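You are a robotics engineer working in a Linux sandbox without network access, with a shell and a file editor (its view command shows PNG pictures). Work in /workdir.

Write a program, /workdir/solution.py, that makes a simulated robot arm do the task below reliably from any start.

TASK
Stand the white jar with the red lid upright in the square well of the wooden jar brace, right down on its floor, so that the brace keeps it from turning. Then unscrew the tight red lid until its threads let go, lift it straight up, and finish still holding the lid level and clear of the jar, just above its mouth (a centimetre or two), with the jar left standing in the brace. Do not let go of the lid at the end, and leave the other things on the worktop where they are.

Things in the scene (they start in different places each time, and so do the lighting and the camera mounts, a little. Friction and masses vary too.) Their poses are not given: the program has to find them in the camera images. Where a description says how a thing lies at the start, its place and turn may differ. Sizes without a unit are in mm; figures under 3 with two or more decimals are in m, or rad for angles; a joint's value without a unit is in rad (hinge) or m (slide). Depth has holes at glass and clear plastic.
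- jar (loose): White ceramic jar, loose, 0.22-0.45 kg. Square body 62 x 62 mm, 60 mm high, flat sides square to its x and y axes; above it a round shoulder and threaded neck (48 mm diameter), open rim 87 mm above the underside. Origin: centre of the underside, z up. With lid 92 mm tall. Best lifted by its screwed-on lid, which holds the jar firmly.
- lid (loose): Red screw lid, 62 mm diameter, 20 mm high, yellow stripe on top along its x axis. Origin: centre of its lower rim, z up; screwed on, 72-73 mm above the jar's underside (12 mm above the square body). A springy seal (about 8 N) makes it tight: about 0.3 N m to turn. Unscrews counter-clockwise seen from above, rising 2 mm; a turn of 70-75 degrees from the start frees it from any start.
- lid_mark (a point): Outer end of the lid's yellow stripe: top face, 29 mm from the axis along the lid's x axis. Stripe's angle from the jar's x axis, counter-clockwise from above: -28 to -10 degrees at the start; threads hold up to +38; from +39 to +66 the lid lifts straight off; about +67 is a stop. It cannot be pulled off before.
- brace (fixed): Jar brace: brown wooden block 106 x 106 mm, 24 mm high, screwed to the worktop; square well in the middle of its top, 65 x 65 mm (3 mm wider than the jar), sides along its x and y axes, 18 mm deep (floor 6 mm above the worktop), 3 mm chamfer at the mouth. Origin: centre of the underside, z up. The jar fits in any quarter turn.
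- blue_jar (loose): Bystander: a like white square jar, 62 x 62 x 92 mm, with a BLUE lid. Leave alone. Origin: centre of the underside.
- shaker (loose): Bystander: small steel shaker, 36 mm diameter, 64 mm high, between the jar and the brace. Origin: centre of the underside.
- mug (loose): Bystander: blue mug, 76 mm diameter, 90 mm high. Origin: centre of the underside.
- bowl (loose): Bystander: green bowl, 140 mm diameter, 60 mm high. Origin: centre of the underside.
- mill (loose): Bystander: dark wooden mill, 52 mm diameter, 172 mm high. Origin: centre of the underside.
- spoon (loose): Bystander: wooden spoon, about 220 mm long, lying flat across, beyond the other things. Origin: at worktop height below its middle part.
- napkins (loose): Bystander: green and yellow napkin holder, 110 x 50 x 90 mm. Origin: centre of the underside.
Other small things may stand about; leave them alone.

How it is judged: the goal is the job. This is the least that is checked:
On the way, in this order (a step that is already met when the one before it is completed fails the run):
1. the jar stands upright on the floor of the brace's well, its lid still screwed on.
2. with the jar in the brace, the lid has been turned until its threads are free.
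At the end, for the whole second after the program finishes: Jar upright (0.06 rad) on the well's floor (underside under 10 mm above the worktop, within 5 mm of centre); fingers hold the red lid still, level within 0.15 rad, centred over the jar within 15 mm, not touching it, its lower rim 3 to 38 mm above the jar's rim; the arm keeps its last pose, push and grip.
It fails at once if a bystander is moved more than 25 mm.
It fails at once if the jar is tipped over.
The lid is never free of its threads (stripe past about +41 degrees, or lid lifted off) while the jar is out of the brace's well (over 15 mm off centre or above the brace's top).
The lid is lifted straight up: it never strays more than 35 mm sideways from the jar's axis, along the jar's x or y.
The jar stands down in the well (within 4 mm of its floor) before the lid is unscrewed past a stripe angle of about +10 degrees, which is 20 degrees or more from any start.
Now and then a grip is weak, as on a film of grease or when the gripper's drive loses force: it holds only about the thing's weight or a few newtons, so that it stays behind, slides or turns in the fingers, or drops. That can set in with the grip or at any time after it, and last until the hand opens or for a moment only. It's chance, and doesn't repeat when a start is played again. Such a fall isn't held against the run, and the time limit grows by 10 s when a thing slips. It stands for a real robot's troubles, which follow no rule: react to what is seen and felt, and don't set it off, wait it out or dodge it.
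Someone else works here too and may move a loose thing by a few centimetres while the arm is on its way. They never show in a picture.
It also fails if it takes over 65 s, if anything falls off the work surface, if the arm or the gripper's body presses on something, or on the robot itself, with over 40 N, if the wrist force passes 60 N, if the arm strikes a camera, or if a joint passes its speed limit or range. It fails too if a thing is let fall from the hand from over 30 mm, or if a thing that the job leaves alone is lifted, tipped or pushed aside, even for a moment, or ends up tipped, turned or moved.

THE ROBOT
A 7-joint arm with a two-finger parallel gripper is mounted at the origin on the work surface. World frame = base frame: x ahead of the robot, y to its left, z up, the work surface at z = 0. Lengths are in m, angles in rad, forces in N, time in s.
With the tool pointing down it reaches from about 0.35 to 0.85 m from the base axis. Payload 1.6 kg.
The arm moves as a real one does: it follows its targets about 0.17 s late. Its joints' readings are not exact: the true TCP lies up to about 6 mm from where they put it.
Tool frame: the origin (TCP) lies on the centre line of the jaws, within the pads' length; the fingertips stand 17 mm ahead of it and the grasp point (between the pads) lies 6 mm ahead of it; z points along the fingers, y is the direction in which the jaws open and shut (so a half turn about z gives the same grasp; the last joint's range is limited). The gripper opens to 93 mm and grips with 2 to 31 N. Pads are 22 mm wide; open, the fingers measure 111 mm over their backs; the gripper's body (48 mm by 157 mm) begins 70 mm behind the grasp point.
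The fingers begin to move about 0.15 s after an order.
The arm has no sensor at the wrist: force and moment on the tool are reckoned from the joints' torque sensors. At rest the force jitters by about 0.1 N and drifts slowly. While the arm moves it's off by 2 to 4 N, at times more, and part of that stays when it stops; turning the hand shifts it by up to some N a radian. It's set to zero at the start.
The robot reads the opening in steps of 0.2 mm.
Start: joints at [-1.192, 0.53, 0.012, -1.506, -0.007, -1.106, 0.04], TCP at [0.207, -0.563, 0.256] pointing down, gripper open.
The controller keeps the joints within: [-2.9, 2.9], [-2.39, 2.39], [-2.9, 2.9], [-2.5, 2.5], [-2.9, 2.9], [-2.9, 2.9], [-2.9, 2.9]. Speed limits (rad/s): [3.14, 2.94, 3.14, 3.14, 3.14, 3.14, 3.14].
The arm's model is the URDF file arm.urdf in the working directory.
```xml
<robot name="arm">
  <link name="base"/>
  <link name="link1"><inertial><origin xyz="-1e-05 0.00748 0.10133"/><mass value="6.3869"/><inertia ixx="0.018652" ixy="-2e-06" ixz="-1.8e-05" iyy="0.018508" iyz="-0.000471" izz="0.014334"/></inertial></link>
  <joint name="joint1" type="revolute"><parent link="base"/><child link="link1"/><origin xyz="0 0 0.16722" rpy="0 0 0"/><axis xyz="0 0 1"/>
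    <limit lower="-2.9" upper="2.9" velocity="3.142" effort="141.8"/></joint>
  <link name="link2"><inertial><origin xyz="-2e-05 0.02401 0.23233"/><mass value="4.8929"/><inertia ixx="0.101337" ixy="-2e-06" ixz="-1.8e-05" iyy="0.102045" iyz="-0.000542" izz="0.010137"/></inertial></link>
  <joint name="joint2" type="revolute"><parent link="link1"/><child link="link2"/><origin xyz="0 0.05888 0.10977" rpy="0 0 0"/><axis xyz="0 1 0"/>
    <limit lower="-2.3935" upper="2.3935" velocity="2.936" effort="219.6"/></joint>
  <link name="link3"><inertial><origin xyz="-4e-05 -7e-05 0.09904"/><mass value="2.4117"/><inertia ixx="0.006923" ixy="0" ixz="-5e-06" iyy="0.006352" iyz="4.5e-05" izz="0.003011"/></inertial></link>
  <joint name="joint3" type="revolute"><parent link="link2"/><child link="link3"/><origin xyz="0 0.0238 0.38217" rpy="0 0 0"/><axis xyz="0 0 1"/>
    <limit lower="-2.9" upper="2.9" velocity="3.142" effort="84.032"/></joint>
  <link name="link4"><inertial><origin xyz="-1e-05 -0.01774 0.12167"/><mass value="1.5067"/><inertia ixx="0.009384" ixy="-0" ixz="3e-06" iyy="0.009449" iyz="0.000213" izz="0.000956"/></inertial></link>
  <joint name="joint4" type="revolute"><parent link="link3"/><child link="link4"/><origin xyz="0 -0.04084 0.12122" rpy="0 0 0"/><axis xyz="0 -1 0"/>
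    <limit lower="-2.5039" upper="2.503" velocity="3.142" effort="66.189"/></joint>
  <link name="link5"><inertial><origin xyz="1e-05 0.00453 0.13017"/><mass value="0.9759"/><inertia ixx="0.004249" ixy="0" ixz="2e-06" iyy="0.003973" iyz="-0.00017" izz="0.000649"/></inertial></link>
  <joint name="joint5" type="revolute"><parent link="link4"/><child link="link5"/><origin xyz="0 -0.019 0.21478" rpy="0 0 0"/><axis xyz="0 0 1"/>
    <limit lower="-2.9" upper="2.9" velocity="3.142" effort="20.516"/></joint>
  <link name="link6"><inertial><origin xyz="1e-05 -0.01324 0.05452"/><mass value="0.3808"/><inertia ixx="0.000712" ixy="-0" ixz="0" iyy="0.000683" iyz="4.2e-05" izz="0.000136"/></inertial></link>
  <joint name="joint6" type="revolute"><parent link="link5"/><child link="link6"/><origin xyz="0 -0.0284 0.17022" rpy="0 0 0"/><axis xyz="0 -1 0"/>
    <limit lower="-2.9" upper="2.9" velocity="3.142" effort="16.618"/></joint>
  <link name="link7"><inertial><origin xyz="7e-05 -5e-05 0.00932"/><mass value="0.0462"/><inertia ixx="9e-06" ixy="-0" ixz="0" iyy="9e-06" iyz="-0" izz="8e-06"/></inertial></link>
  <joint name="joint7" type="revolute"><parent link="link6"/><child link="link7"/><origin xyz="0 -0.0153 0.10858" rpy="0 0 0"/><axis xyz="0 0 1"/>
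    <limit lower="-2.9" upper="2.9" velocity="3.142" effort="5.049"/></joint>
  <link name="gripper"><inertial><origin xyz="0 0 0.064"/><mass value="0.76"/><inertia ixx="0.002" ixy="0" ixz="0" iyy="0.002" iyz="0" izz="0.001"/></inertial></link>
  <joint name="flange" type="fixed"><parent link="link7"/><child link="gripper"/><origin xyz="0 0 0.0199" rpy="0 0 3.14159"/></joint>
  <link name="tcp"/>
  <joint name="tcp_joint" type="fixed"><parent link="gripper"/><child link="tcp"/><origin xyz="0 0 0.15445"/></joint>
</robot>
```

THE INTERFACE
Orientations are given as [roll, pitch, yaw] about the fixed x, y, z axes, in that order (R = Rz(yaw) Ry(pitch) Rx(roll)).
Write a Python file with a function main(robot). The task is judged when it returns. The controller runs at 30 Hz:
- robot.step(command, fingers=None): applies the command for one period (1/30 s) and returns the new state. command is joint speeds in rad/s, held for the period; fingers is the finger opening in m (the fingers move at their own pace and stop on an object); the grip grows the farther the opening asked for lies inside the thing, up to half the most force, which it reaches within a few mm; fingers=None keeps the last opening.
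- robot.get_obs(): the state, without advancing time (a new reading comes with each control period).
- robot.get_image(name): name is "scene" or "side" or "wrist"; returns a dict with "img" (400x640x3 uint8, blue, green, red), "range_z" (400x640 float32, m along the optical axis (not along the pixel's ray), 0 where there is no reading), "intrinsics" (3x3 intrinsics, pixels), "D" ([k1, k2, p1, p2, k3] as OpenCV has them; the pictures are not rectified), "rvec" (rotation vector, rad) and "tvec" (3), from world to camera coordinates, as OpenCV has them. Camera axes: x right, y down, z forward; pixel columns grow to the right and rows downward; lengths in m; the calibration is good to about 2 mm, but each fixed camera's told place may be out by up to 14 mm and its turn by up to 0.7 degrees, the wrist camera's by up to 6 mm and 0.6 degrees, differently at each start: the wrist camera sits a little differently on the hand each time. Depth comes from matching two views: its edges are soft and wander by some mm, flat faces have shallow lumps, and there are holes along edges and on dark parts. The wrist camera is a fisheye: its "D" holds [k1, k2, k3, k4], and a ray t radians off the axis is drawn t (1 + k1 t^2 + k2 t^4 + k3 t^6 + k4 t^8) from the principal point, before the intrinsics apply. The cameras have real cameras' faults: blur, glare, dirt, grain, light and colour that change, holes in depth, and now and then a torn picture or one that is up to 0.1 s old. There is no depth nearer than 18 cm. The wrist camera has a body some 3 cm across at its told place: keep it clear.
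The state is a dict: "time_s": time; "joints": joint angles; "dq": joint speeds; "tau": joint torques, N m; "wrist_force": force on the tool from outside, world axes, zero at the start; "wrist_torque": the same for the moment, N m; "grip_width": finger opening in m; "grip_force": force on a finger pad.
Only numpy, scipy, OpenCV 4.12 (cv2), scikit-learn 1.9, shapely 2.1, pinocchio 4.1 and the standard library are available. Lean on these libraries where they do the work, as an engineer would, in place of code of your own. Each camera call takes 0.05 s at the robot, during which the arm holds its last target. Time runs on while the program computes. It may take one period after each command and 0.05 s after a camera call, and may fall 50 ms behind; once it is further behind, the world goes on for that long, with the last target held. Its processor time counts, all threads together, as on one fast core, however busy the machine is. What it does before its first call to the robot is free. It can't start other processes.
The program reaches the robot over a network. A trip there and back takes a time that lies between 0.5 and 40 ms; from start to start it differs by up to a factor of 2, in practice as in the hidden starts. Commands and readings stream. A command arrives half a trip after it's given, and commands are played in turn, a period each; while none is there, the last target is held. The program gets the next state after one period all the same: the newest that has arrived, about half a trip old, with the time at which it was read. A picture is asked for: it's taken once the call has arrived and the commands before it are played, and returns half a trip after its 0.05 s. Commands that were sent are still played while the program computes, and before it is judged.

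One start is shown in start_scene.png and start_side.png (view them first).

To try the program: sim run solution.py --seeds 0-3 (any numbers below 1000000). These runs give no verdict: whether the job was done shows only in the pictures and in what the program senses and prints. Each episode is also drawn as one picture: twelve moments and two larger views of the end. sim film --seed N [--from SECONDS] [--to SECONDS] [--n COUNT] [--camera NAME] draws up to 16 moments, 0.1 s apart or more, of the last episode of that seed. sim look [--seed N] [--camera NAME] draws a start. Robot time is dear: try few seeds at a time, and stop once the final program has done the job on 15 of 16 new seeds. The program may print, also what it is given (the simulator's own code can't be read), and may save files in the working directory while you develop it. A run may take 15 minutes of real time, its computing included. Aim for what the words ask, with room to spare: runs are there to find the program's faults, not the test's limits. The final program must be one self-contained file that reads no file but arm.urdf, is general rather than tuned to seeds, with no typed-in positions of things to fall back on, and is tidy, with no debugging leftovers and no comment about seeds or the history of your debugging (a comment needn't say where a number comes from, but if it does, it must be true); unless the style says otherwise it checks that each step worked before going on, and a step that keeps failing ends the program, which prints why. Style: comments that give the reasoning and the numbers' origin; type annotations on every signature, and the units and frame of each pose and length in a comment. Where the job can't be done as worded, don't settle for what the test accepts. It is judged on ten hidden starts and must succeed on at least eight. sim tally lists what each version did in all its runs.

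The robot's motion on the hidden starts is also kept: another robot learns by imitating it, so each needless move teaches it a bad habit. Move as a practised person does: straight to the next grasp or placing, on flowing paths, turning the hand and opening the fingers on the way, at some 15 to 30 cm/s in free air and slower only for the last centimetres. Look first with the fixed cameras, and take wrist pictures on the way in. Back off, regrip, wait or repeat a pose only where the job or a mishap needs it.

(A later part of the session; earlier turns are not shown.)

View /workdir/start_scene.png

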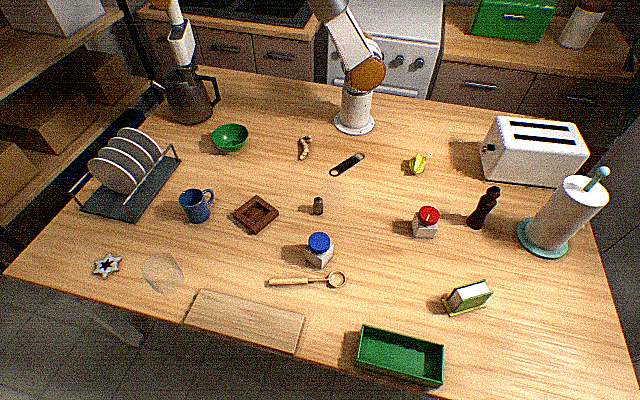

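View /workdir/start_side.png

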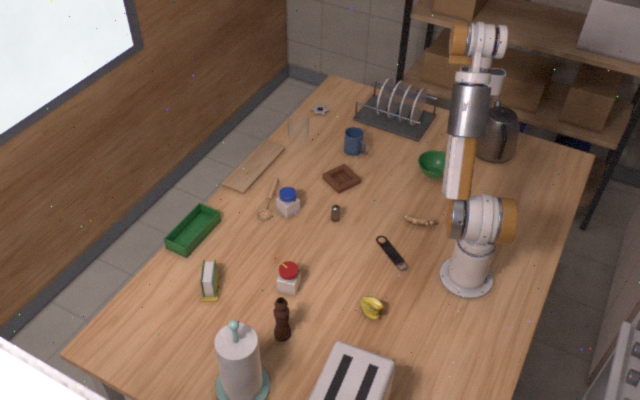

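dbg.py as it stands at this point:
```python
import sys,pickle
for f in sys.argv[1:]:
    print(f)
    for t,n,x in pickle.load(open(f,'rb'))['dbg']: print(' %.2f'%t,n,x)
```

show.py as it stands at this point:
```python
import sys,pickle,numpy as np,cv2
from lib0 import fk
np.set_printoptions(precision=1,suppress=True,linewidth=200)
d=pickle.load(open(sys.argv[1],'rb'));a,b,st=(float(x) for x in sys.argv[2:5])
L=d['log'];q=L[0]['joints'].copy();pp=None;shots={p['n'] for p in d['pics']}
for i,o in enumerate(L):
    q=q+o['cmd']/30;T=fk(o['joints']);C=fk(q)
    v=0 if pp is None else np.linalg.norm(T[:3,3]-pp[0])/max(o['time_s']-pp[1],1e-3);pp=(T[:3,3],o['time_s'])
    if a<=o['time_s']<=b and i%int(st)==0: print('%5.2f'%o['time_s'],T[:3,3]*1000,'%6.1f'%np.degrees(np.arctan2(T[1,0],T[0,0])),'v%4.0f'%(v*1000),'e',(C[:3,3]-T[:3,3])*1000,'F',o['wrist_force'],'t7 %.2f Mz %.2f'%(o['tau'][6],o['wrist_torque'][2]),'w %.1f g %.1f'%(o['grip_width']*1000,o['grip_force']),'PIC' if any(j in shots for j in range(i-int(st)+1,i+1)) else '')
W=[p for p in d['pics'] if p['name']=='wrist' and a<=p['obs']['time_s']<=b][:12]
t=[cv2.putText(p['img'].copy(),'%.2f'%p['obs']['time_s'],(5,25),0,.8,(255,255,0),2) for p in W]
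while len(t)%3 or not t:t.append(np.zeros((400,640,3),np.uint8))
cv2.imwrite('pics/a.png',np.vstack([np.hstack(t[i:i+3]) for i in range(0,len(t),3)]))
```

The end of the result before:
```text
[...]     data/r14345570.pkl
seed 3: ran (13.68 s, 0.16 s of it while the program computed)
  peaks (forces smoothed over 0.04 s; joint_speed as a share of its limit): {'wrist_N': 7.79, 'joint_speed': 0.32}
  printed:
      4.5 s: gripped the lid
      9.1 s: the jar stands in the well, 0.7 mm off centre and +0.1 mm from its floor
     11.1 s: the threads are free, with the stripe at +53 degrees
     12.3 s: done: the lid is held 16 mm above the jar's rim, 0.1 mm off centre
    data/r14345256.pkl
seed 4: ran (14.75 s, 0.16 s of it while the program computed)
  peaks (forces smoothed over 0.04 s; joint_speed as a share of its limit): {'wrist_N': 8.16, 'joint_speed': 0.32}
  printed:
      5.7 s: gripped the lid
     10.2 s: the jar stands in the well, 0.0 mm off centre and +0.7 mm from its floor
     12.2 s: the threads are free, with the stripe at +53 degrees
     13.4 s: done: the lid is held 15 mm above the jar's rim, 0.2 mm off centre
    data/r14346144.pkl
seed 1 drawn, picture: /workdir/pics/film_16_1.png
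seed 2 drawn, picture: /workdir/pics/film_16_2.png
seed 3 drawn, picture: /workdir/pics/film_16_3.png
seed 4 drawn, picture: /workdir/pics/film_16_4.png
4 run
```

View /workdir/pics/film_16_1.png

```bash
cd /workdir; ls -la data | tail -8; sim film --seed 1 --from 3.5 --to 11 --n 12 --camera wrist; python3 dbg.py data/r14345570.pkl data/r14345256.pkl
```

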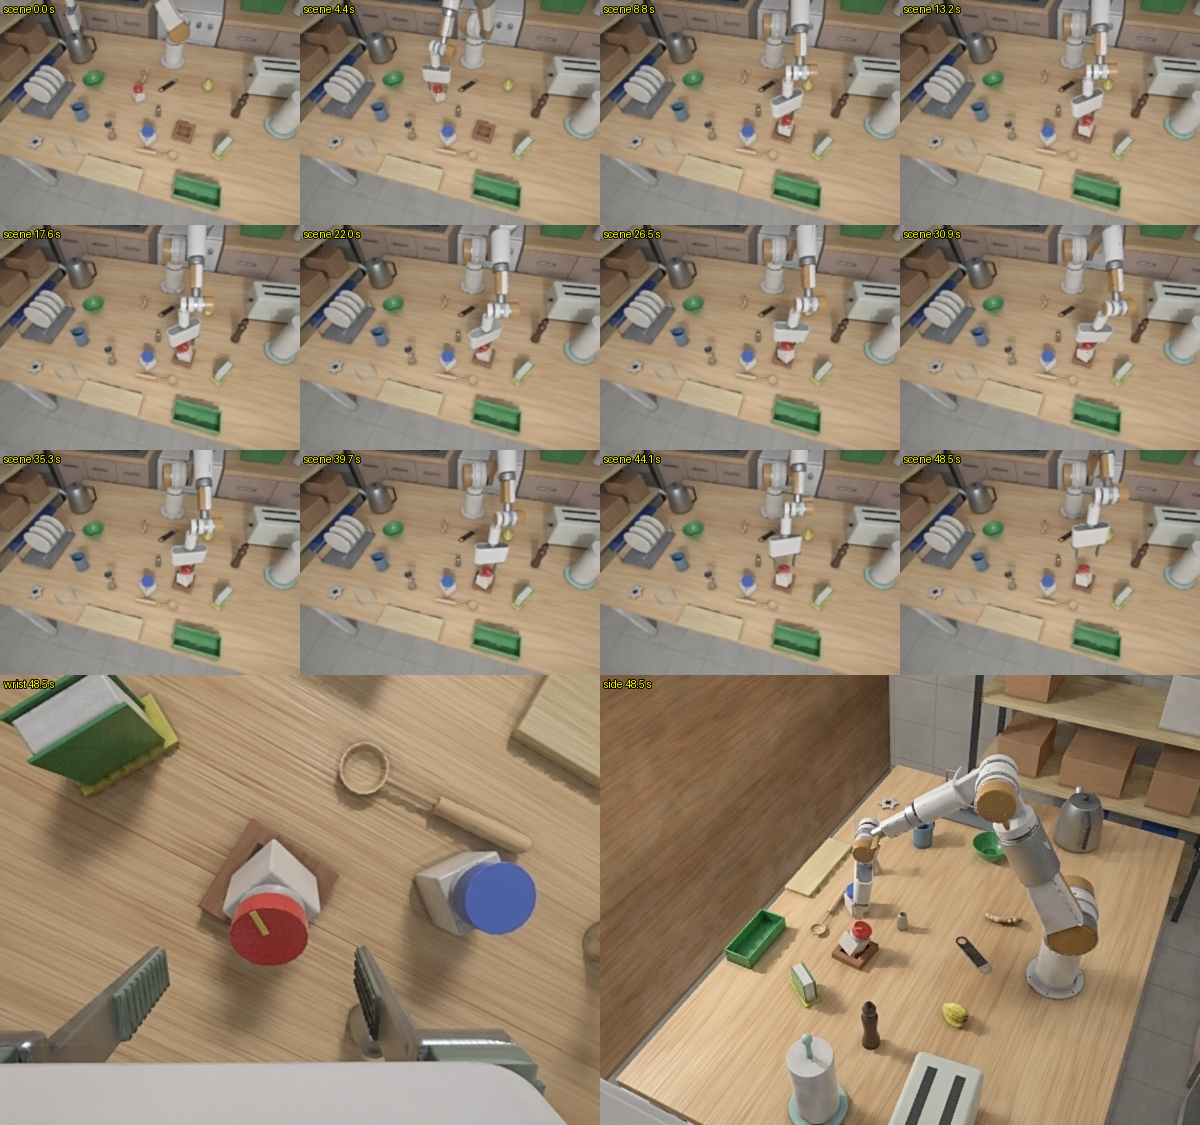

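```text
-rw-r--r-- 1 agent agent 21711084 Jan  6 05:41 r14074508.pkl
-rw-r--r-- 1 agent agent 23480572 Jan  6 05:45 r14345256.pkl
-rw-r--r-- 1 agent agent 23503110 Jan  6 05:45 r14345570.pkl
-rw-r--r-- 1 agent agent 23494909 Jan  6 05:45 r14346144.pkl
-rw-r--r-- 1 agent agent 67108864 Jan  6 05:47 r14419985.pkl
-rw-r--r-- 1 agent agent 16288581 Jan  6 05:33 w0.pkl
-rw-r--r-- 1 agent agent 16288581 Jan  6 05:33 w1.pkl
-rw-r--r-- 1 agent agent 16288581 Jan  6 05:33 w2.pkl
picture: /workdir/pics/part_0_1.png
data/r14345570.pkl
 0.00 spot_brace ([494.5, -52.7], 1.31)
 3.80 fit_lid ([483.4, 257.9, 94.3], [0.0, 0.0, -25.8], 0.0)
 3.80 fit_jar ([483.3, 257.9, 94.3], [0.0, 0.0, -5.2], 0.0)
 4.31 fit_lid ([483.6, 257.8, 94.8], [0.0, 0.0, -27.3], 0.0)
 4.31 fit_jar ([483.7, 257.8, 94.7], [0.0, 0.0, -5.4], 0.0)
 4.78 fit_lid ([484.0, 257.8, 95.2], [0.0, 0.0, -27.2], 0.0)
 4.78 fit_jar ([484.0, 257.8, 95.0], [0.0, 0.0, -5.8], 0.0)
 5.66 fit_lid ([484.2, 257.9, 94.8], [0.0, 0.0, -27.8], 0.0)
 5.66 fit_jar ([484.2, 257.9, 94.8], [0.0, 0.0, -5.5], 0.0)
 6.47 fit_lid ([481.5, 256.2, 101.9], [0.3, 0.9, -27.5], 0.15)
 6.47 fit_lid ([481.8, 256.5, 102.3], [-0.4, 0.2, -28.0], 0.0)
 6.47 fit_jar ([481.6, 256.3, 102.1], [-0.3, 0.3, -5.6], 0.0)
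 6.47 has_moved (False, [0.1, 0.2, 4.2], np.float64(-57.1))
 6.47 has_moved (False, [0.1, 0.2, 4.2], np.float64(-57.1))
 8.04 fit_lid ([492.1, -8.3, 180.0], [0.6, 0.9, -42.0], 0.15)
 8.04 fit_lid ([492.2, -8.1, 180.3], [-0.1, 0.1, -42.2], 0.0)
 8.04 fit_jar ([491.8, -8.1, 179.8], [-0.1, 0.1, -21.0], 0.0)
 8.04 has_moved (False, [-0.0, 0.2, 4.1], np.float64(-57.1))
 8.04 spot_brace ([505.1, -60.1], 1.19)
 8.04 fit_brace ([506.3, -60.0, 2.5], [0.0, -0.0, 64.1], 0.006)
 8.68 fit_lid ([503.6, -58.0, 178.0], [0.2, 0.6, -46.5], 0.15)
 8.68 fit_lid ([503.8, -57.8, 178.4], [0.0, -0.0, -46.5], 0.0)
 8.68 fit_jar ([503.8, -57.8, 178.3], [0.0, -0.0, -24.7], 0.0)
 8.68 has_moved (False, [-0.1, 0.1, 4.0], np.float64(-56.9))
 8.68 spot_brace ([505.6, -61.4], 1.08)
 8.68 fit_brace ([506.5, -59.9, 2.5], [0.0, -0.0, 64.2], 0.006)
 9.09 fit_lid ([506.4, -59.8, 144.9], [0.2, 0.5, -47.5], 0.15)
 9.09 fit_lid ([506.5, -59.7, 145.2], [0.0, 0.0, -47.5], 0.0)
 9.09 fit_jar ([506.3, -59.7, 144.9], [0.0, 0.0, -25.4], 0.0)
 9.09 has_moved (False, [0.1, 0.2, 4.3], np.float64(-56.9))
 9.09 spot_brace ([505.5, -61.5], 1.0)
 9.09 fit_brace ([506.9, -60.1, 2.3], [0.0, -0.0, 64.5], 0.006)
 10.63 fit_lid ([506.3, -60.2, 99.6], [0.0, 0.9, -47.7], 0.15)
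 10.63 fit_lid ([506.7, -60.0, 100.3], [0.0, -0.0, -47.6], 0.0)
 10.63 fit_jar ([506.6, -60.1, 100.1], [0.0, -0.0, -25.5], 0.0)
 10.63 has_moved (False, [0.0, 0.1, 4.2], np.float64(-56.8))
 10.63 has_moved (False, [0.0, 0.1, 4.2], np.float64(-56.8))
 12.68 fit_lid ([506.4, -60.1, 102.8], [-0.6, -0.1, 28.0], 0.15)
 12.68 fit_lid ([506.5, -60.0, 103.0], [-0.1, -0.0, 28.2], 0.0)
 12.68 has_moved (False, [0.4, 0.2, 4.7], np.float64(-57.0))
 13.85 fit_lid ([506.2, -59.9, 130.9], [-0.2, -0.2, 28.8], 0.15)
 13.85 fit_lid ([506.3, -59.9, 130.9], [-0.0, 0.0, 28.8], 0.0)
 13.85 has_moved (False, [0.3, 0.3, 4.5], np.float64(-57.0))
 13.85 has_moved (False, [0.3, 0.3, 4.5], np.float64(-57.0))
 13.85 body_match 0.52
 13.85 body_match 0.32
data/r14345256.pkl
 0.00 spot_brace ([519.5, 100.0], 1.36)
 2.18 fit_lid ([447.9, -214.7, 94.8], [0.0, 0.0, -26.3], 0.0)
 2.18 fit_jar ([447.5, -214.6, 94.1], [0.0, 0.0, -7.9], 0.0)
 2.73 fit_lid ([448.6, -214.7, 95.8], [0.0, 0.0, -28.4], 0.0)
 2.73 fit_jar ([448.0, -214.7, 94.9], [0.0, 0.0, -8.3], 0.0)
 3.19 fit_lid ([447.7, -214.7, 91.1], [0.0, 0.0, -30.1], 0.0)
 3.19 fit_jar ([447.3, -214.6, 90.4], [0.0, 0.0, -8.4], 0.0)
 4.06 fit_lid ([448.6, -214.7, 94.8], [0.0, 0.0, -29.0], 0.0)
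 4.06 fit_jar ([448.2, -214.7, 94.4], [0.0, 0.0, -9.5], 0.0)
 4.86 fit_lid ([445.6, -213.5, 102.7], [-0.5, 0.9, -29.1], 0.15)
 4.86 fit_lid ([445.8, -213.5, 103.1], [-0.1, 0.4, -29.0], 0.0)
 4.86 fit_jar ([445.3, -213.5, 102.5], [0.1, 0.4, -9.4], 0.0)
 4.86 has_moved (False, [0.6, 0.2, 8.2], np.float64(-38.5))
 4.86 has_moved (False, [0.6, 0.2, 8.2], np.float64(-38.5))
 6.50 fit_lid ([509.3, 52.8, 188.6], [-1.1, -0.8, -39.6], 0.15)
 6.50 fit_lid ([509.2, 52.5, 188.5], [0.0, -0.0, -39.2], 0.0)
 6.50 fit_jar ([508.7, 52.5, 187.8], [0.0, -0.0, -19.1], 0.0)
 6.50 has_moved (False, [0.8, -0.1, 8.7], np.float64(-37.6))
 6.50 spot_brace ([521.2, 104.6], 1.17)
 6.50 fit_brace ([520.0, 103.3, 2.6], [0.0, -0.0, 71.0], 0.006)
 7.13 fit_lid ([519.5, 101.7, 186.3], [-0.6, 0.2, -40.7], 0.15)
 7.13 fit_lid ([519.7, 101.6, 186.6], [-0.0, 0.0, -40.6], 0.0)
 7.13 fit_jar ([518.8, 101.6, 185.6], [0.0, 0.0, -20.3], 0.0)
 7.13 has_moved (False, [0.8, 0.2, 8.4], np.float64(-38.6))
 7.13 spot_brace ([519.4, 104.8], 0.94)
 7.13 fit_brace ([519.4, 103.7, 2.7], [0.0, -0.0, 70.7], 0.006)
 7.60 fit_lid ([519.4, 103.4, 143.4], [-0.7, 0.2, -39.7], 0.15)
 7.60 fit_lid ([519.5, 103.3, 143.6], [-0.1, 0.1, -39.6], 0.0)
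 7.60 fit_jar ([518.7, 103.2, 142.7], [-0.1, 0.1, -19.1], 0.0)
 7.60 has_moved (False, [0.7, 0.2, 8.4], np.float64(-38.7))
 7.60 spot_brace ([521.7, 105.0], 0.92)
 7.60 fit_brace ([522.4, 102.7, 2.6], [0.0, -0.0, 70.6], 0.006)
 9.13 fit_lid ([520.6, 103.1, 100.5], [-0.5, -0.0, -39.7], 0.15)
 9.13 fit_lid ([520.7, 103.1, 100.7], [0.0, -0.1, -39.6], 0.0)
 9.13 fit_jar ([520.3, 103.0, 100.1], [0.0, -0.1, -18.0], 0.0)
 9.13 has_moved (False, [0.8, 0.2, 8.6], np.float64(-38.9))
 9.13 has_moved (False, [0.8, 0.2, 8.6], np.float64(-38.9))
 11.14 fit_lid ([520.0, 103.1, 103.1], [-0.3, -0.1, 35.4], 0.15)
 11.14 fit_lid ([520.0, 103.1, 103.1], [-0.0, 0.0, 35.5], 0.0)
 11.14 has_moved (False, [0.8, 0.2, 8.6], np.float64(-38.4))
 12.31 fit_lid ([520.0, 103.5, 131.2], [-0.2, -0.3, 35.9], 0.15)
 12.31 fit_lid ([520.0, 103.5, 131.1], [0.0, 0.0, 35.9], 0.0)
 12.31 has_moved (False, [0.8, 0.2, 8.5], np.float64(-38.4))
 12.31 has_moved (False, [0.8, 0.2, 8.5], np.float64(-38.4))
 12.31 body_match 0.63
 12.31 body_match 0.34
```

View /workdir/pics/part_0_1.png

```bash
cd /workdir; cat > salv.py <<'E'
import pickle
u=pickle._Unpickler(open('data/r14419985.pkl','rb'))
try:u.load()
except Exception as e:print(repr(e))
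def walk(x,out,depth=0):
    if isinstance(x,dict):
        if 'img' in x and 'obs' in x: out['pics'].append(x)
        elif 'cmd' in x: out['log'].append(x)
vals=[u.memo[k] for k in sorted(u.memo)]
out=dict(pics=[],log=[])
for v in vals: walk(v,out)
print(len(out['pics']),len(out['log']))
pickle.dump(out,open('data/s1.pkl','wb'))
E
python3 salv.py; python3 show.py data/s1.pkl 0 10 100 >/dev/null;  python3 show.py data/s1.pkl 4 8.6 3 | cut -c1-150; python3 show.py data/s1.pkl 2 10 100 >/dev/null
```

View /workdir/pics/a.png

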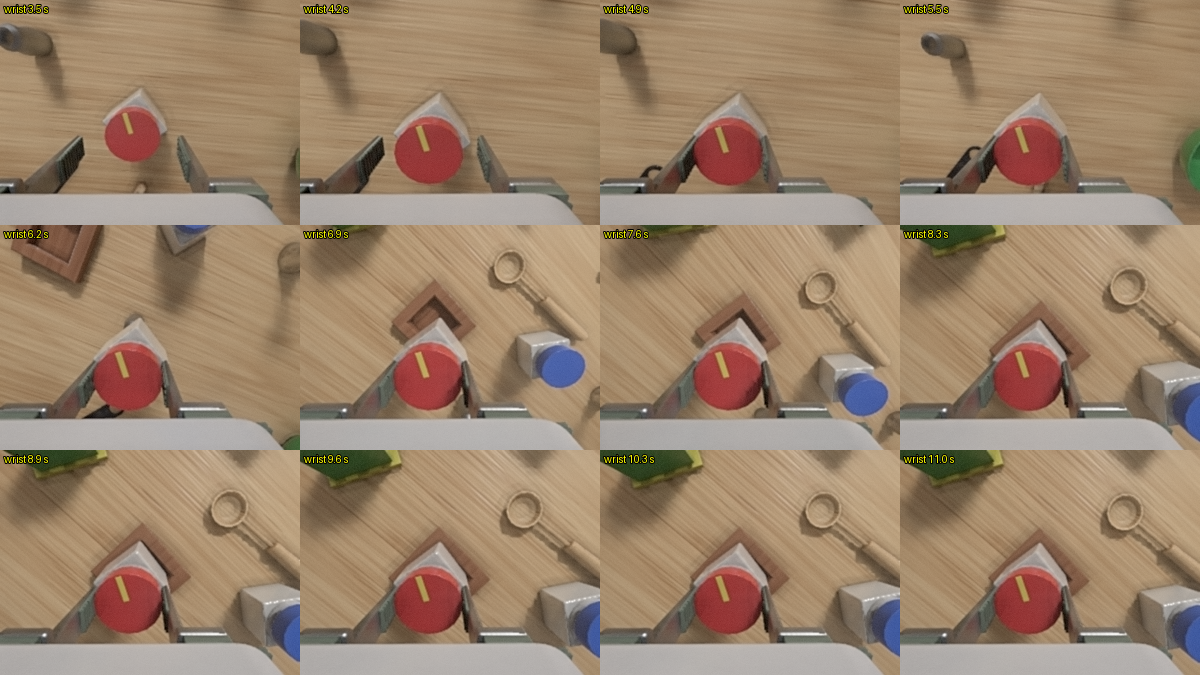

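```text
EOFError()
37 1293
 4.03 [ 416.2 -133.8   99.7]    5.8 v  55 e [ 0.  -0.2 -7.3] F [ 0.1  4.6 -0.1] t7 0.49 Mz 0.40 w 93.1 g 0.0 
 4.12 [ 416.  -133.7   95.1]    5.8 v  41 e [ 0.2 -0.2 -4.1] F [ 0.9  4.8 -0.9] t7 0.46 Mz 0.43 w 93.1 g 0.0 
 4.22 [ 416.  -133.7   92.3]    5.8 v  21 e [ 0.2 -0.2 -1.5] F [ 1.   4.8 -0.9] t7 0.49 Mz 0.40 w 93.1 g 0.0 
 4.39 [ 416.3 -133.8   91.2]    5.8 v   2 e [-0.1 -0.1 -0.4] F [ 0.4  4.9 -0.8] t7 0.48 Mz 0.42 w 93.1 g 0.0 PIC
 4.49 [ 416.4 -133.8   91.2]    5.8 v   1 e [-0.2 -0.1 -0.4] F [ 0.5  4.9 -0.9] t7 0.50 Mz 0.40 w 89.6 g 0.0 
 4.59 [ 416.4 -133.8   91.2]    5.8 v   0 e [-0.2 -0.1 -0.3] F [ 0.4  4.9 -1. ] t7 0.44 Mz 0.40 w 65.3 g 0.0 
 4.69 [ 416.4 -134.    91.1]    5.8 v   1 e [-0.2  0.1 -0.1] F [0.6 4.5 0.8] t7 0.41 Mz 0.38 w 61.1 g 15.5 
 4.79 [ 416.4 -134.    91.1]    5.8 v   0 e [-0.2  0.1  2.8] F [0.7 4.7 1.2] t7 0.42 Mz 0.38 w 61.1 g 15.5 
 4.89 [ 415.8 -133.8   91.4]    5.8 v  18 e [ 0.4 -0.1 10.7] F [ 1.   4.7 -5.6] t7 0.36 Mz 0.37 w 61.1 g 15.5 
 4.99 [ 413.5 -133.2   95. ]    5.8 v  57 e [ 2.7 -0.7 21.2] F [ 0.3  3.6 -6.6] t7 0.26 Mz 0.31 w 61.1 g 15.5 
 5.16 [ 415.7 -133.9  114.1]    5.8 v 132 e [ 0.5 -0.  20. ] F [ 1.3  4.7 -3.3] t7 0.37 Mz 0.42 w 61.1 g 15.5 PIC
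 5.26 [ 416.2 -134.   125.3]    5.8 v 113 e [ 0.2  0.4 26.6] F [ 1.4  5.3 -4.8] t7 0.37 Mz 0.46 w 61.1 g 15.5 
 5.36 [ 415.5 -133.8  139.2]    5.8 v 152 e [ 2.7  3.3 26.7] F [ 1.   4.2 -4.9] t7 0.27 Mz 0.36 w 61.1 g 15.5 
 5.46 [ 416.8 -133.2  155.1]    5.9 v 158 e [ 6.1 10.9 18.8] F [ 0.6  2.9 -3.9] t7 0.23 Mz 0.29 w 61.1 g 15.5 
 5.56 [ 420.  -128.8  167.9]    6.5 v 132 e [11.1 21.   8.7] F [ 1.   3.1 -3.9] t7 0.37 Mz 0.33 w 61.1 g 15.5 
 5.66 [ 426.  -118.6  174.7]    7.8 v 149 e [16.6 30.8  2.2] F [-0.6  3.1 -3.8] t7 0.38 Mz 0.32 w 61.1 g 15.5 
 5.76 [ 434.8 -102.6  176.8]    9.9 v 202 e [21.3 38.3 -0. ] F [ 0.7  2.6 -3.6] t7 0.34 Mz 0.26 w 61.1 g 15.5 
 5.86 [446.3 -82.2 177.3]   12.5 v 249 e [23.7 42.2 -0.5] F [ 0.2  2.5 -4.7] t7 0.30 Mz 0.23 w 61.1 g 15.5 
 5.96 [459.5 -59.1 177.3]   15.4 v 273 e [24.4 43.4 -0.5] F [-0.4  4.1 -4.7] t7 0.43 Mz 0.34 w 61.1 g 15.5 
 6.06 [473.3 -35.  177.2]   18.5 v 279 e [24.5 43.6 -0.4] F [ 1.8  4.  -4.6] t7 0.30 Mz 0.35 w 61.1 g 15.5 
 6.16 [487.1 -10.7 177.2]   21.6 v 280 e [24.6 43.6 -0.4] F [-0.3  4.4 -5.3] t7 0.29 Mz 0.37 w 61.1 g 15.5 
 6.26 [501.   13.6 177.2]   24.7 v 280 e [24.6 43.6 -0.4] F [-0.5  5.2 -4.7] t7 0.33 Mz 0.42 w 61.1 g 15.5 
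 6.36 [514.8  38.  177.2]   27.8 v 280 e [24.7 43.6 -0.3] F [-0.2  4.5 -4.9] t7 0.30 Mz 0.37 w 61.1 g 15.5 
 6.46 [528.7  62.3 177.1]   30.9 v 280 e [24.7 43.5 -0.3] F [ 0.6  4.7 -5. ] t7 0.27 Mz 0.35 w 61.1 g 15.5 
 6.56 [542.5  86.7 177.1]   34.0 v 280 e [24.4 42.9 -0.3] F [ 1.6  5.9 -5.1] t7 0.39 Mz 0.46 w 61.1 g 15.5 
 6.66 [556.3 110.8 177. ]   37.0 v 276 e [22.4 39.3 -0.2] F [ 0.3  5.6 -4.1] t7 0.36 Mz 0.41 w 61.1 g 15.5 
 6.76 [569.3 133.6 176.8]   39.9 v 252 e [18.2 31.7  0. ] F [ 0.2  4.3 -4.1] t7 0.23 Mz 0.29 w 61.1 g 15.5 
 6.92 [584.3 160.6 175.8]   43.2 v 118 e [ 8.2 13.7  1.1] F [ 1.8  6.4 -5.2] t7 0.25 Mz 0.36 w 61.1 g 15.5 PIC
 7.03 [588.  167.9 176. ]   44.4 v  80 e [ 6.2 10.2  0.8] F [ 1.1  4.9 -4.2] t7 0.23 Mz 0.29 w 61.1 g 15.5 
 7.12 [592.1 174.  177. ]   45.5 v  64 e [ 1.9  5.2 -0.2] F [ 0.3  4.5 -4. ] t7 0.22 Mz 0.29 w 61.1 g 15.5 
 7.22 [593.6 177.2 177. ]   46.6 v  23 e [-0.1  2.3 -2.3] F [-0.   4.3 -4.4] t7 0.22 Mz 0.31 w 61.1 g 15.5 
 7.33 [593.4 178.4 176.4]   47.6 v  12 e [-0.1  1.3 -8. ] F [-1.1  4.2 -4. ] t7 0.30 Mz 0.34 w 61.1 g 15.5 
 7.56 [593.3 179.3 164.8]   48.6 v  62 e [ 0.1  0.4 -6.9] F [-1.   5.  -4.2] t7 0.32 Mz 0.40 w 61.1 g 15.5 PIC
 7.66 [593.2 179.4 160.5]   48.7 v  39 e [ -0.7  -0.2 -15.3] F [-0.7  4.8 -3.4] t7 0.30 Mz 0.36 w 61.1 g 15.5 
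 7.76 [594.2 181.1 153.5]   48.2 v  95 e [ -3.9  -3.3 -20.3] F [ 1.1  5.5 -1.9] t7 0.25 Mz 0.34 w 61.1 g 15.5 
 7.86 [592.4 181.2 141.4]   46.3 v 131 e [ -3.4  -4.4 -16.4] F [ 0.8  5.1 -3.5] t7 0.30 Mz 0.34 w 61.1 g 15.5 
 8.03 [587.3 176.9 126.3]   42.9 v  55 e [ 1.6 -0.3 -5.9] F [ 0.5  3.7 -3.8] t7 0.19 Mz 0.26 w 61.1 g 15.5 PIC
 8.12 [588.3 176.8 123.3]   42.2 v  28 e [ 0.4 -0.5 -6.9] F [ 0.9  4.5 -2.7] t7 0.28 Mz 0.33 w 61.1 g 15.5 
 8.22 [589.3 177.1 120.4]   42.2 v  35 e [-0.9 -1.2 -8. ] F [0.9 5.8 1.8] t7 0.28 Mz 0.35 w 61.1 g 15.5 
 8.32 [591.6 177.8 117.9]   42.4 v  32 e [-3.2 -1.9  1.6] F [ 3.2  7.3 10.7] t7 0.20 Mz 0.25 w 61.1 g 15.5 
 8.49 [589.4 176.6 117.2]   42.6 v  20 e [-1.  -0.7  2.6] F [ 2.1  4.1 -3.6] t7 0.35 Mz 0.34 w 61.1 g 15.5 PIC
 8.59 [588.6 175.9 118.2]   42.6 v  13 e [-0.2 -0.1  3.1] F [ 1.7  4.3 -4.2] t7 0.37 Mz 0.36 w 61.1 g 15.5
```

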